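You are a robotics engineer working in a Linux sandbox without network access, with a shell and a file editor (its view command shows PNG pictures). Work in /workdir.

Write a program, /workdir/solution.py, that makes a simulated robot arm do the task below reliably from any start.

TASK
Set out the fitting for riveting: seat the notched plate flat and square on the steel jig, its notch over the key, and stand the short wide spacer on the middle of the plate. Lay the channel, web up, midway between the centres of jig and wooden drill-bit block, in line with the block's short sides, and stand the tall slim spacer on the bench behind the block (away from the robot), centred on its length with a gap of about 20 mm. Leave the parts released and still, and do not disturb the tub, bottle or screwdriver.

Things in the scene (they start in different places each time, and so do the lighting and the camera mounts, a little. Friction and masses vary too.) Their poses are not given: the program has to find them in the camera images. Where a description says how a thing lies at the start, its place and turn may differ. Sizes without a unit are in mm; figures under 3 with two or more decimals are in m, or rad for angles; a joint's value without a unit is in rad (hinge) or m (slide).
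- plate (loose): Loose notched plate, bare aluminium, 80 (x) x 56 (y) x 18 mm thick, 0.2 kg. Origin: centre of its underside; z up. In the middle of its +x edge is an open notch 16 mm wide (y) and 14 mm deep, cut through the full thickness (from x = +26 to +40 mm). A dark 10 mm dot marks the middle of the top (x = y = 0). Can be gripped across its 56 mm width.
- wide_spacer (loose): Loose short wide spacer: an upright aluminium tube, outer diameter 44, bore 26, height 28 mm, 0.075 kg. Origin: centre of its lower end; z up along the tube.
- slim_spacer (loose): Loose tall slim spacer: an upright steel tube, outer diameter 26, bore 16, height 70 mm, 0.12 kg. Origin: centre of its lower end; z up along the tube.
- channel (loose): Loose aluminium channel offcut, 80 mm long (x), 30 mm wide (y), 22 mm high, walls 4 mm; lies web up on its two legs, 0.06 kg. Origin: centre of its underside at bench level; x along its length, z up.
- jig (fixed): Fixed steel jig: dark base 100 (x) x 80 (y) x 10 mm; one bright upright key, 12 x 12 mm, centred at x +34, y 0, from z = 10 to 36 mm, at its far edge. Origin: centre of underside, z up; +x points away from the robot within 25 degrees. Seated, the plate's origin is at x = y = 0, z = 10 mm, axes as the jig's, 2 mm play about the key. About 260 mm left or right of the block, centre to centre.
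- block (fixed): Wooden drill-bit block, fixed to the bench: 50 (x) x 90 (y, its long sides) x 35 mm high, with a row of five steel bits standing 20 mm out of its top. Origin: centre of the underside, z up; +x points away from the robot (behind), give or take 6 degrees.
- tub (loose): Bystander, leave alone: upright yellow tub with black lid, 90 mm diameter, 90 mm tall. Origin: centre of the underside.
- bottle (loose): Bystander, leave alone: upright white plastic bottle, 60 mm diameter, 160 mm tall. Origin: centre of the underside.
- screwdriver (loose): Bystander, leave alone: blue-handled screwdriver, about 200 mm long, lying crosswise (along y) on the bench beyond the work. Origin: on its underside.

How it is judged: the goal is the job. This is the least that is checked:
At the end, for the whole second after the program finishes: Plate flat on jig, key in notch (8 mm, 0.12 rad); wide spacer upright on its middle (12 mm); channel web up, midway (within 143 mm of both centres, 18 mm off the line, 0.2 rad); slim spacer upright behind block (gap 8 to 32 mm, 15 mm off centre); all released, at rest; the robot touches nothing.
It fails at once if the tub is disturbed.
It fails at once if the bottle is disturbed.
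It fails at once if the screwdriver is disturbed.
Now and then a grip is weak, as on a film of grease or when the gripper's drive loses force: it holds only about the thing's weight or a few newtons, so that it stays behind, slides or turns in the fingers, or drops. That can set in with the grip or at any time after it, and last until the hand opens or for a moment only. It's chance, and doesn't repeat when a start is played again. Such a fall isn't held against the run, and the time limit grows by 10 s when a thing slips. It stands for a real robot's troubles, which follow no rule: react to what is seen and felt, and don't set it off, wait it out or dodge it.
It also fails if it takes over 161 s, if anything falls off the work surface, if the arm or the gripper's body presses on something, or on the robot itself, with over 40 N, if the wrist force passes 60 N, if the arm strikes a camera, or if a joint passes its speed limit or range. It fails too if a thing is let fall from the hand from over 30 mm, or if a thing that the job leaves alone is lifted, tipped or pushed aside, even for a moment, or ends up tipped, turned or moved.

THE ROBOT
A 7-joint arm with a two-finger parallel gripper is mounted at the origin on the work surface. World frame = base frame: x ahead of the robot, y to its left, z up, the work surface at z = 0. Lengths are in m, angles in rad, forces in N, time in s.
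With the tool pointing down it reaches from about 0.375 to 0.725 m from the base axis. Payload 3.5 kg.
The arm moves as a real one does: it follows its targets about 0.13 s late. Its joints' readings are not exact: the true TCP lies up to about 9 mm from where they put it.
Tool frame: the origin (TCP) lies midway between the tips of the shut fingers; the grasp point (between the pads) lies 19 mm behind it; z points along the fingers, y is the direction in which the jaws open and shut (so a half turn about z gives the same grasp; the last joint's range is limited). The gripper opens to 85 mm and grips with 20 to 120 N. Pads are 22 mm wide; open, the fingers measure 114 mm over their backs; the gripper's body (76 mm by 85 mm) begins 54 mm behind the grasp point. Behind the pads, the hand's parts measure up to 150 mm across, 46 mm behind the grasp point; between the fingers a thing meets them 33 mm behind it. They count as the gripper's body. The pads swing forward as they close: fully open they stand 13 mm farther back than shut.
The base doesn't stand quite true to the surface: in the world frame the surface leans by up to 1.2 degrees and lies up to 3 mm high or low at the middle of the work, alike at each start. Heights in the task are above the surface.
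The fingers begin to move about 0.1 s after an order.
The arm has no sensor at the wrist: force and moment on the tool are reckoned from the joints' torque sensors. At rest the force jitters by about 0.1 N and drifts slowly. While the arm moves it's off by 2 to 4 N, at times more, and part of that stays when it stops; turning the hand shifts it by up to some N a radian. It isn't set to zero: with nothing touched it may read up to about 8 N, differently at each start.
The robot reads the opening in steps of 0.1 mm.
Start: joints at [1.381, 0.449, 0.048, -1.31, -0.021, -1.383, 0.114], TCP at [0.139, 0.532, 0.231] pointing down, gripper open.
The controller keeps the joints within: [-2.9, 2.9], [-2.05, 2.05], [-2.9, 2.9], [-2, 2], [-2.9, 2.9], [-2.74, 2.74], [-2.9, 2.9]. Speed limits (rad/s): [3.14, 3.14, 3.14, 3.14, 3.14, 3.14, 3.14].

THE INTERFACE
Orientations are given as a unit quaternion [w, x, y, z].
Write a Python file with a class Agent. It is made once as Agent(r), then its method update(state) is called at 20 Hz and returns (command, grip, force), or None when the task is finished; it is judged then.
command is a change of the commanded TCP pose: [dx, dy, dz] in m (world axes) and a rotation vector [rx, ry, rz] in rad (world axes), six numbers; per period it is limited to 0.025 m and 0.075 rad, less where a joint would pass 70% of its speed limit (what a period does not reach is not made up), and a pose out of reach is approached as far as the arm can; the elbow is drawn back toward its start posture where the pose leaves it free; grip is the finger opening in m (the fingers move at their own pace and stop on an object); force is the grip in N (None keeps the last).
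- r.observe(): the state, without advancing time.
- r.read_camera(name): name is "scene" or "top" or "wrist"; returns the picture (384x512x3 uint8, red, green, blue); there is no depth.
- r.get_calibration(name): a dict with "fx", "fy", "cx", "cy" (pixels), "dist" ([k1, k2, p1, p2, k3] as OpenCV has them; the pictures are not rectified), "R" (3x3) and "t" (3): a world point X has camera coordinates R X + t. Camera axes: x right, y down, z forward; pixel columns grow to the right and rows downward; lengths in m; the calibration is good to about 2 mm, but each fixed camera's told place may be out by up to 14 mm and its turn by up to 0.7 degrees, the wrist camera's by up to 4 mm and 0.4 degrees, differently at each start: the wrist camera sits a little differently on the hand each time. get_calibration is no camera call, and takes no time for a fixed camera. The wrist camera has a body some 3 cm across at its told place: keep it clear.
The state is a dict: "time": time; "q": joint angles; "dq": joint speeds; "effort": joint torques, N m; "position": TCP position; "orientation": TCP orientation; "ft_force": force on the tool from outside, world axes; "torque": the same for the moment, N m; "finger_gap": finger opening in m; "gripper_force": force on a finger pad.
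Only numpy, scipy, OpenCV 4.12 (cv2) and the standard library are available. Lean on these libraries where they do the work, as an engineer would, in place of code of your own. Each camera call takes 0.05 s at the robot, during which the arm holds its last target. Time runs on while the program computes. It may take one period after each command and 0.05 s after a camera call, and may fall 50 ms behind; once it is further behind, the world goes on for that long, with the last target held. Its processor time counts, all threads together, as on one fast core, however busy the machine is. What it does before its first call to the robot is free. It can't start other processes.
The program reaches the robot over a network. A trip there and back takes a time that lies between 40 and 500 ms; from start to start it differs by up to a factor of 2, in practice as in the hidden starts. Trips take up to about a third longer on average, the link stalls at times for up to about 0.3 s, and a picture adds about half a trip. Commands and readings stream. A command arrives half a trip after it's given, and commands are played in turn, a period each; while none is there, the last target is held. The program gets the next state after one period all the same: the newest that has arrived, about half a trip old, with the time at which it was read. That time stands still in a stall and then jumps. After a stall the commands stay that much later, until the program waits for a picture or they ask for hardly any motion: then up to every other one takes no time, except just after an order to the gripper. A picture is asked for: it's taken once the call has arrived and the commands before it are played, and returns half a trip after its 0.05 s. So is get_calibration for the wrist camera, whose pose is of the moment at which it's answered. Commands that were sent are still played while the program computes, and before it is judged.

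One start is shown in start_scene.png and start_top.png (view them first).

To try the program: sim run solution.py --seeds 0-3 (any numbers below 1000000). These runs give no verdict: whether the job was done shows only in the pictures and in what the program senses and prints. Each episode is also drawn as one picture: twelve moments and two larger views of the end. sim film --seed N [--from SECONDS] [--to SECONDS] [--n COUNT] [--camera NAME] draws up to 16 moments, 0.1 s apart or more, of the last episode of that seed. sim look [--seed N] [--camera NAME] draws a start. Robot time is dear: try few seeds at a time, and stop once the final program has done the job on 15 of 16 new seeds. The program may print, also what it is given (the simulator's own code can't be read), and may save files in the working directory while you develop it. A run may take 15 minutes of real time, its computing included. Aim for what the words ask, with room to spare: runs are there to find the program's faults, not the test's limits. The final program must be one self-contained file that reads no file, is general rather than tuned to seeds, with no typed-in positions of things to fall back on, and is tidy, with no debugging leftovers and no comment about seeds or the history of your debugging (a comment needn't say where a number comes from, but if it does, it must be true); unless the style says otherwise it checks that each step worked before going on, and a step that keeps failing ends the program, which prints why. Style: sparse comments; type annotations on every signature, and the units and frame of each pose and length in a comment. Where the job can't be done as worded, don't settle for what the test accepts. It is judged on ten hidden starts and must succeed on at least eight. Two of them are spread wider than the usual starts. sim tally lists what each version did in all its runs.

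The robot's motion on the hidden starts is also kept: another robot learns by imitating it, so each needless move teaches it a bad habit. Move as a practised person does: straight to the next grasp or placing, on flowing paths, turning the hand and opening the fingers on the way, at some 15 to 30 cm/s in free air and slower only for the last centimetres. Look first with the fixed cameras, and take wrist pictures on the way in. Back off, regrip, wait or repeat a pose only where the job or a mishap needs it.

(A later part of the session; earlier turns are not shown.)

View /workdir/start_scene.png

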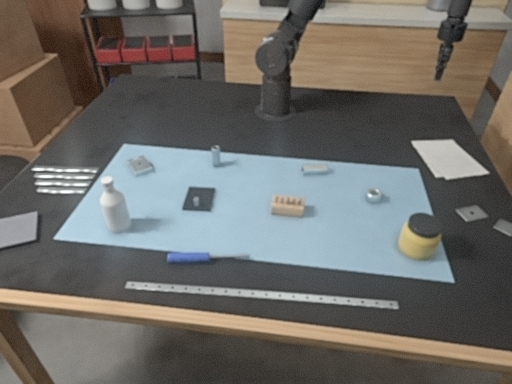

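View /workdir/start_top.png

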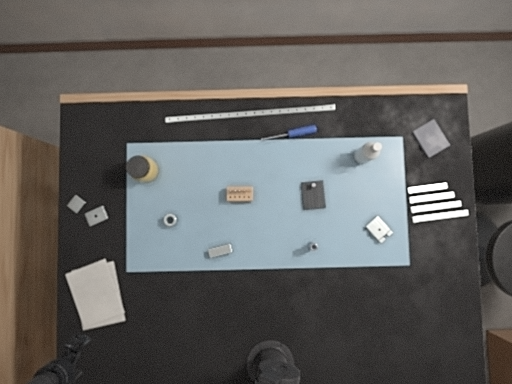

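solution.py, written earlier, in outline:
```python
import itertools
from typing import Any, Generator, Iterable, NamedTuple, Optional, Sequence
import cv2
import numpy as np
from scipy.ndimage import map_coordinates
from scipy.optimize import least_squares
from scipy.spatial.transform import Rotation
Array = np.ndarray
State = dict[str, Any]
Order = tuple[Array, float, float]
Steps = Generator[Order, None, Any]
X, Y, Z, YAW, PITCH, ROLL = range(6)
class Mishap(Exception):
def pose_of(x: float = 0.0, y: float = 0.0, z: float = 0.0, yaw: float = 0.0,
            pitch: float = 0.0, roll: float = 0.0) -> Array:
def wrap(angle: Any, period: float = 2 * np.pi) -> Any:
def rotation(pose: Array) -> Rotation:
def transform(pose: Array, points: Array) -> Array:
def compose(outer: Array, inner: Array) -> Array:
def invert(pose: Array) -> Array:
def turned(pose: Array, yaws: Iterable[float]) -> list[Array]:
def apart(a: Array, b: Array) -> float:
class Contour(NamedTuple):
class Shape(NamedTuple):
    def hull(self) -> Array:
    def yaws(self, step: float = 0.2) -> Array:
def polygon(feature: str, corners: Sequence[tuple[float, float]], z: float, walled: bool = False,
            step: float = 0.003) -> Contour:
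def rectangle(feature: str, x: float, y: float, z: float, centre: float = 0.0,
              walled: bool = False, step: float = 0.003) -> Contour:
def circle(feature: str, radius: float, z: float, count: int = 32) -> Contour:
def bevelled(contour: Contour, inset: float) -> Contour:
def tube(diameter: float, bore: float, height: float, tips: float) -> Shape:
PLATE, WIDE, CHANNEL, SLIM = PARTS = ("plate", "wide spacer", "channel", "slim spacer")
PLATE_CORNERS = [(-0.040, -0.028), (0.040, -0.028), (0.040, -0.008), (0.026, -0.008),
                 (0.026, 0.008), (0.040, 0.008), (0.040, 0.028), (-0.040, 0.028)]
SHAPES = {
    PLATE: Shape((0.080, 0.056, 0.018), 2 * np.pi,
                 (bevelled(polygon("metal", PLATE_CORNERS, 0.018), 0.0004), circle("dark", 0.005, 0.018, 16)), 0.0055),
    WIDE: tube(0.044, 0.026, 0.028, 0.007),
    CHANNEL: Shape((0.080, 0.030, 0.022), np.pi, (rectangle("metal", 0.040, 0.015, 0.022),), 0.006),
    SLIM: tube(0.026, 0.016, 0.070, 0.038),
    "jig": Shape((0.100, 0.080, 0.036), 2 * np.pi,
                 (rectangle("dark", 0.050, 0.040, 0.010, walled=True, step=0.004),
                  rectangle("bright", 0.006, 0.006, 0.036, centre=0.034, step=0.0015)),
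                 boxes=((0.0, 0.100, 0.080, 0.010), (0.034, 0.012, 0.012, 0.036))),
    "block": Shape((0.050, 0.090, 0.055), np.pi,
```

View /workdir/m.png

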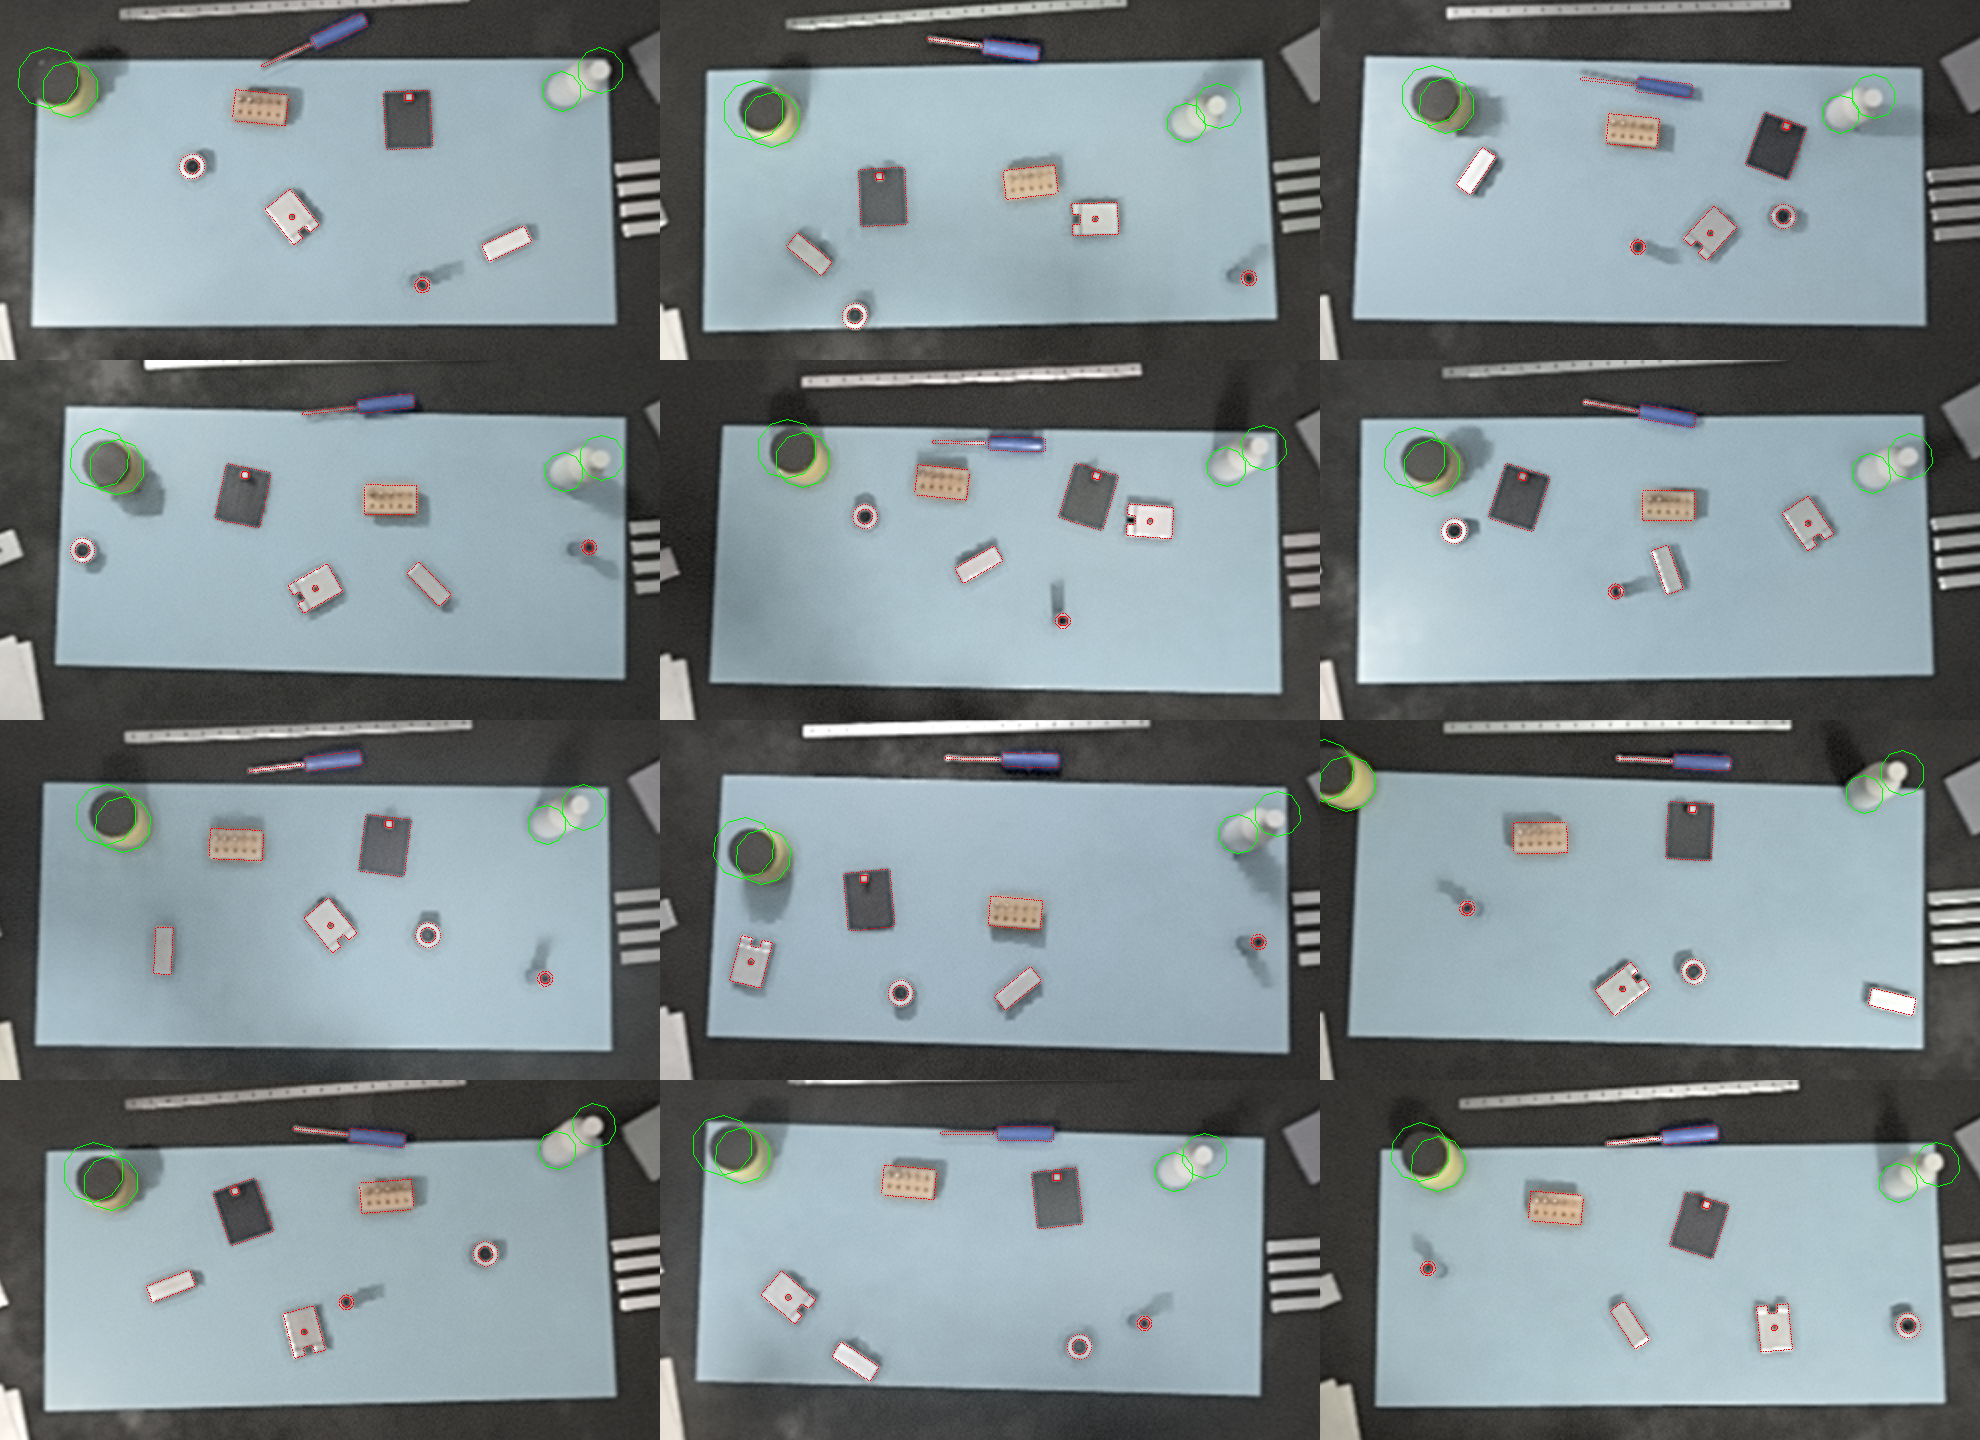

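```bash
cd /workdir; cat > t3.py <<'E'
import pickle,time,sys
from solution import *
import solution as S
cv2.setNumThreads(1)
np.set_printoptions(precision=3,suppress=True,linewidth=170)
class A: pass
def dry(P,verbose=True):
    ag=Agent.__new__(Agent);ag.bench=B=Bench(P);ag.arm=A();ag.arm.goal=pose_of(.136,.532,.229,1.317);op=.085
    todo=set(PARTS);T=0;out=[]
    def go(goal,body,sol,**k):
        nonlocal T
        t=time.time();p=route(ag.arm.goal,goal,body,sol,**k);t=time.time()-t
        d=np.diff(np.r_[[ag.arm.goal],p],axis=0)/.05
        assert np.allclose(p[-1],goal),(p[-1],goal)
        ag.arm.goal=goal;T+=len(p)*.05;out.append(p)
        return f"[{len(p)*.05:.1f}s z{p[:,2].max()*1e3:.0f} v{np.linalg.norm(d[:,:3],axis=1).max():.2f} a{np.linalg.norm(np.diff(d[:,:3],axis=0),axis=1).max()/.05:.1f} c{distances(transform(p,body),sol).min()*1e3:.0f} o{overreach(p).max()*1e3:.0f} {t*1e3:.0f}ms]"
    while todo:
        t=time.time();n,g=ag.choose(todo);t=time.time()-t;sh=SHAPES[n]
        pk=picking_pose(B.pose(n),sh,g)
        s=go(pk+pose_of(z=sh.size[2]-sh.tips+LOOK_HEIGHT),hand_points(op),B.solids())
        s+=go(pk,hand_points(g.opening),B.solids(),straight=sh.size[2]-sh.tips+.008,sink_speed=.15)
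        B.add_level(pk*[1,1,0,0,0,0],.002)
        body=np.r_[hand_points(sh.size[1]),transform(g.hold,sh.hull())];tg=B.target(n)+pose_of(yaw=g.place_yaw)
        s+=go(hand_for(compose(B.target(n),PREVIEW[n])+pose_of(yaw=g.place_yaw),g.hold),body,B.solids(n),rise=.03)
        s+=go(hand_for(tg,g.hold)+pose_of(z=.0035),body,B.solids(n),straight=.028 if n in(PLATE,SLIM) else .012,sink_speed=.1)
        B.known[n]=tg;todo.remove(n);op=sh.size[1]+.02
        if verbose: print(f' {n[:5]} {t*1e3:.0f}ms',pk[3:],f'{g.place_yaw:.1f} {g.opening} r{g.room*1e3:.0f}',s)
    print('T',T)
    return out
if __name__=='__main__':
  for i in range(int(sys.argv[1]),int(sys.argv[2])):
    d=pickle.load(open(f'data/p0_{i}.pkl','rb'));c=d['top_cal']
    dry(survey(View(d['top'],c,c['R'].T,-c['R'].T@c['t'])))
E
python3 t3.py 0 8
```

```text
 plate 34ms [-2.477  0.     0.   ] 0.0 0.082 r105 [3.3s z229 v0.24 a0.9 c67 o0 2ms][0.9s z72 v0.14 a0.6 c13 o0 1ms][2.5s z52 v0.18 a0.8 c23 o0 2ms][1.1s z52 v0.12 a0.8 c0 o0 2ms]
 slim  35ms [ 0.685 -0.07  -0.   ] 0.1 0.052 r11 [1.8s z130 v0.32 a1.0 c10 o0 2ms][1.0s z129 v0.14 a0.6 c13 o0 1ms][2.0s z110 v0.30 a1.0 c17 o0 1ms][1.5s z110 v0.20 a1.0 c7 o0 2ms]
 wide  4ms [-0.  0.  0.] 0.0 0.06999999999999999 r51 [1.5s z85 v0.26 a1.2 c9 o0 2ms][0.9s z84 v0.15 a0.6 c13 o0 1ms][1.9s z67 v0.29 a1.0 c28 o0 1ms][0.7s z66 v0.16 a1.1 c3 o0 1ms]
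 chann 10ms [-1.159  0.     0.   ] 0.0 0.055999999999999994 r12 [1.7s z80 v0.27 a1.2 c10 o0 2ms][0.9s z80 v0.14 a0.6 c13 o0 1ms][1.9s z54 v0.28 a1.0 c19 o0 1ms][0.9s z54 v0.12 a0.9 c16 o0 1ms]
T 24.099999999999998
 chann 4ms [0.866 0.    0.   ] 0.0 0.055999999999999994 r14 [1.8s z229 v0.33 a1.2 c71 o0 1ms][0.9s z80 v0.14 a0.6 c13 o0 1ms][1.6s z54 v0.27 a1.0 c36 o0 1ms][0.9s z54 v0.12 a0.9 c17 o0 1ms]
 slim  5ms [0. 0. 0.] 0.0 0.052 r17 [2.6s z129 v0.32 a1.0 c10 o0 2ms][1.0s z129 v0.14 a0.6 c13 o0 1ms][2.0s z109 v0.30 a1.0 c17 o0 1ms][1.5s z109 v0.20 a1.0 c16 o0 2ms]
 plate 9ms [1.566 0.    0.   ] 0.0 0.082 r26 [1.8s z87 v0.16 a0.9 c9 o0 6ms][0.9s z72 v0.14 a0.6 c13 o0 1ms][2.0s z52 v0.28 a1.0 c21 o0 4ms][1.1s z52 v0.12 a0.8 c0 o0 1ms]
 wide  4ms [-0.1   0.07  0.  ] 0.0 0.06999999999999999 r56 [1.5s z85 v0.28 a1.2 c10 o0 1ms][0.9s z85 v0.15 a0.6 c13 o0 0ms][1.2s z67 v0.29 a1.0 c35 o0 1ms][0.9s z67 v0.10 a0.6 c3 o0 1ms]
T 22.15
 chann 8ms [-0.566  0.     0.   ] 0.0 0.055999999999999994 r14 [2.4s z229 v0.31 a1.2 c27 o0 1ms][0.9s z80 v0.14 a0.6 c13 o0 1ms][2.5s z84 v0.32 a1.0 c20 o0 30ms][0.9s z54 v0.12 a0.9 c17 o0 1ms]
 plate 18ms [2.4 0.  0. ] 0.0 0.082 r43 [2.6s z72 v0.16 a0.7 c10 o0 2ms][0.9s z72 v0.14 a0.6 c13 o0 1ms][2.6s z52 v0.17 a0.8 c23 o0 2ms][1.1s z52 v0.12 a0.8 c0 o0 1ms]
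 wide  4ms [-0.262  0.     0.   ] 0.0 0.06999999999999999 r43 [1.2s z85 v0.25 a1.1 c10 o0 1ms][0.9s z84 v0.15 a0.6 c13 o0 1ms][1.0s z67 v0.27 a1.0 c27 o0 1ms][0.7s z66 v0.16 a1.1 c3 o0 1ms]
 slim  8ms [-0.1  0.   0. ] 0.0 0.052 r12 [1.8s z129 v0.30 a1.0 c10 o0 2ms][1.0s z129 v0.14 a0.6 c13 o0 1ms][1.2s z109 v0.30 a1.0 c17 o0 1ms][1.5s z109 v0.20 a1.0 c6 o0 2ms]
T 22.900000000000002
 plate 6ms [2.104 0.    0.   ] 0.0 0.082 r70 [2.7s z229 v0.30 a1.1 c67 o0 1ms][0.9s z72 v0.14 a0.6 c13 o0 1ms][2.2s z52 v0.17 a0.8 c23 o0 1ms][1.1s z52 v0.12 a0.8 c0 o0 1ms]
 wide  3ms [-0.262  0.     0.   ] 0.0 0.06999999999999999 r31 [1.8s z85 v0.28 a1.2 c10 o0 1ms][0.9s z84 v0.15 a0.6 c13 o0 0ms][1.6s z67 v0.29 a1.0 c31 o0 1ms][0.7s z66 v0.16 a1.1 c3 o0 0ms]
 slim  3ms [0.362 0.    0.   ] 0.0 0.052 r14 [2.9s z129 v0.30 a1.0 c10 o0 1ms][1.0s z129 v0.14 a0.6 c13 o0 1ms][1.8s z109 v0.30 a1.0 c13 o0 1ms][1.5s z109 v0.20 a1.0 c16 o0 1ms]
 chann 3ms [0.8 0.  0. ] 0.0 0.055999999999999994 r15 [1.5s z80 v0.27 a1.2 c9 o0 1ms][0.9s z80 v0.14 a0.6 c13 o0 1ms][1.5s z54 v0.27 a1.0 c36 o0 3ms][0.9s z54 v0.12 a0.9 c18 o0 1ms]
T 23.55
 chann 6ms [2.095 0.    0.   ] 0.0 0.055999999999999994 r13 [2.8s z229 v0.30 a1.1 c60 o0 1ms][0.9s z80 v0.14 a0.6 c13 o0 1ms][2.2s z54 v0.16 a0.7 c32 o0 1ms][0.9s z54 v0.12 a0.9 c17 o0 1ms]
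 plate 7ms [1.495 0.    0.   ] 0.0 0.082 r43 [1.9s z72 v0.20 a0.9 c10 o0 1ms][0.9s z72 v0.14 a0.6 c13 o0 0ms][1.9s z52 v0.17 a0.8 c21 o0 1ms][1.1s z52 v0.12 a0.8 c0 o0 1ms]
 slim  5ms [-0.1  0.   0. ] 0.0 0.052 r12 [1.5s z129 v0.32 a1.0 c10 o0 1ms][1.0s z129 v0.14 a0.6 c13 o0 0ms][1.7s z109 v0.30 a1.0 c17 o0 1ms][1.5s z109 v0.20 a1.0 c6 o0 1ms]
 wide  2ms [-0.262  0.     0.   ] 0.0 0.06999999999999999 r37 [1.4s z85 v0.28 a1.2 c9 o0 1ms][0.9s z84 v0.15 a0.6 c13 o0 0ms][2.0s z82 v0.31 a1.0 c19 o0 2ms][0.9s z67 v0.10 a0.6 c3 o0 1ms]
T 23.099999999999998
 chann 3ms [0.316 0.    0.   ] 0.0 0.055999999999999994 r13 [2.9s z229 v0.30 a1.1 c24 o0 1ms][0.9s z80 v0.14 a0.6 c13 o0 1ms][1.3s z83 v0.28 a1.1 c16 o0 10ms][0.9s z54 v0.12 a0.9 c17 o0 1ms]
 slim  4ms [-0.  0.  0.] 0.0 0.052 r17 [1.3s z129 v0.31 a1.0 c10 o0 1ms][1.0s z129 v0.14 a0.6 c13 o0 0ms][1.2s z109 v0.30 a1.0 c17 o0 1ms][1.5s z109 v0.20 a1.0 c16 o0 1ms]
 plate 10ms [-2.579  0.     0.   ] 0.0 0.082 r39 [2.6s z87 v0.15 a0.8 c8 o0 5ms][0.9s z72 v0.14 a0.6 c13 o0 0ms][2.4s z82 v0.32 a1.0 c16 o0 10ms][1.1s z52 v0.12 a0.8 c0 o0 1ms]
 wide  2ms [-0.262  0.     0.   ] 0.0 0.06999999999999999 r18 [1.2s z85 v0.27 a1.1 c10 o0 1ms][0.9s z84 v0.15 a0.6 c13 o0 0ms][1.0s z67 v0.27 a1.0 c18 o0 1ms][0.7s z66 v0.16 a1.1 c3 o0 0ms]
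T 21.45
 chann 3ms [-0.021  0.     0.   ] 0.0 0.055999999999999994 r14 [2.1s z229 v0.33 a1.2 c71 o0 1ms][0.9s z80 v0.14 a0.6 c13 o0 0ms][1.7s z54 v0.28 a1.1 c31 o0 4ms][0.9s z54 v0.12 a0.9 c17 o0 1ms]
 plate 10ms [-2.438  0.     0.   ] 0.0 0.082 r42 [2.5s z72 v0.16 a0.7 c10 o0 1ms][0.9s z72 v0.14 a0.6 c13 o0 0ms][2.3s z52 v0.17 a0.8 c23 o0 1ms][1.1s z52 v0.12 a0.8 c0 o0 1ms]
 wide  3ms [-0.  0.  0.] 0.0 0.06999999999999999 r56 [1.4s z85 v0.27 a1.1 c10 o0 1ms][0.9s z84 v0.15 a0.6 c13 o0 0ms][1.1s z67 v0.28 a1.0 c34 o0 1ms][0.9s z67 v0.10 a0.6 c3 o0 0ms]
 slim  3ms [0. 0. 0.] 0.0 0.052 r17 [2.0s z129 v0.30 a1.0 c10 o0 1ms][1.0s z129 v0.14 a0.6 c13 o0 0ms][2.6s z109 v0.30 a1.0 c17 o0 1ms][1.5s z109 v0.20 a1.0 c16 o0 1ms]
T 23.45
 plate 4ms [-0.198  0.     0.   ] 0.0 0.082 r40 [1.7s z229 v0.32 a1.2 c67 o0 1ms][0.9s z72 v0.14 a0.6 c13 o0 0ms][1.4s z52 v0.27 a1.0 c23 o0 1ms][1.1s z52 v0.12 a0.8 c0 o0 1ms]
 wide  3ms [0.262 0.    0.   ] 0.0 0.06999999999999999 r77 [1.4s z85 v0.26 a1.1 c10 o0 1ms][0.9s z84 v0.15 a0.6 c13 o0 1ms][1.1s z67 v0.27 a1.0 c35 o0 1ms][0.9s z67 v0.10 a0.6 c3 o0 1ms]
 chann 9ms [-0.853  0.07   0.   ] 0.0 0.055999999999999994 r12 [1.8s z81 v0.27 a1.2 c10 o0 1ms][0.9s z81 v0.14 a0.6 c13 o0 0ms][1.3s z55 v0.26 a1.1 c36 o0 3ms][0.9s z55 v0.12 a0.9 c15 o0 1ms]
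 slim  3ms [-0.1  0.   0. ] 0.0 0.052 r17 [2.6s z129 v0.32 a1.0 c10 o0 1ms][1.0s z129 v0.14 a0.6 c13 o0 0ms][2.0s z109 v0.30 a1.0 c17 o0 1ms][1.5s z109 v0.20 a1.0 c16 o0 1ms]
T 21.1
```

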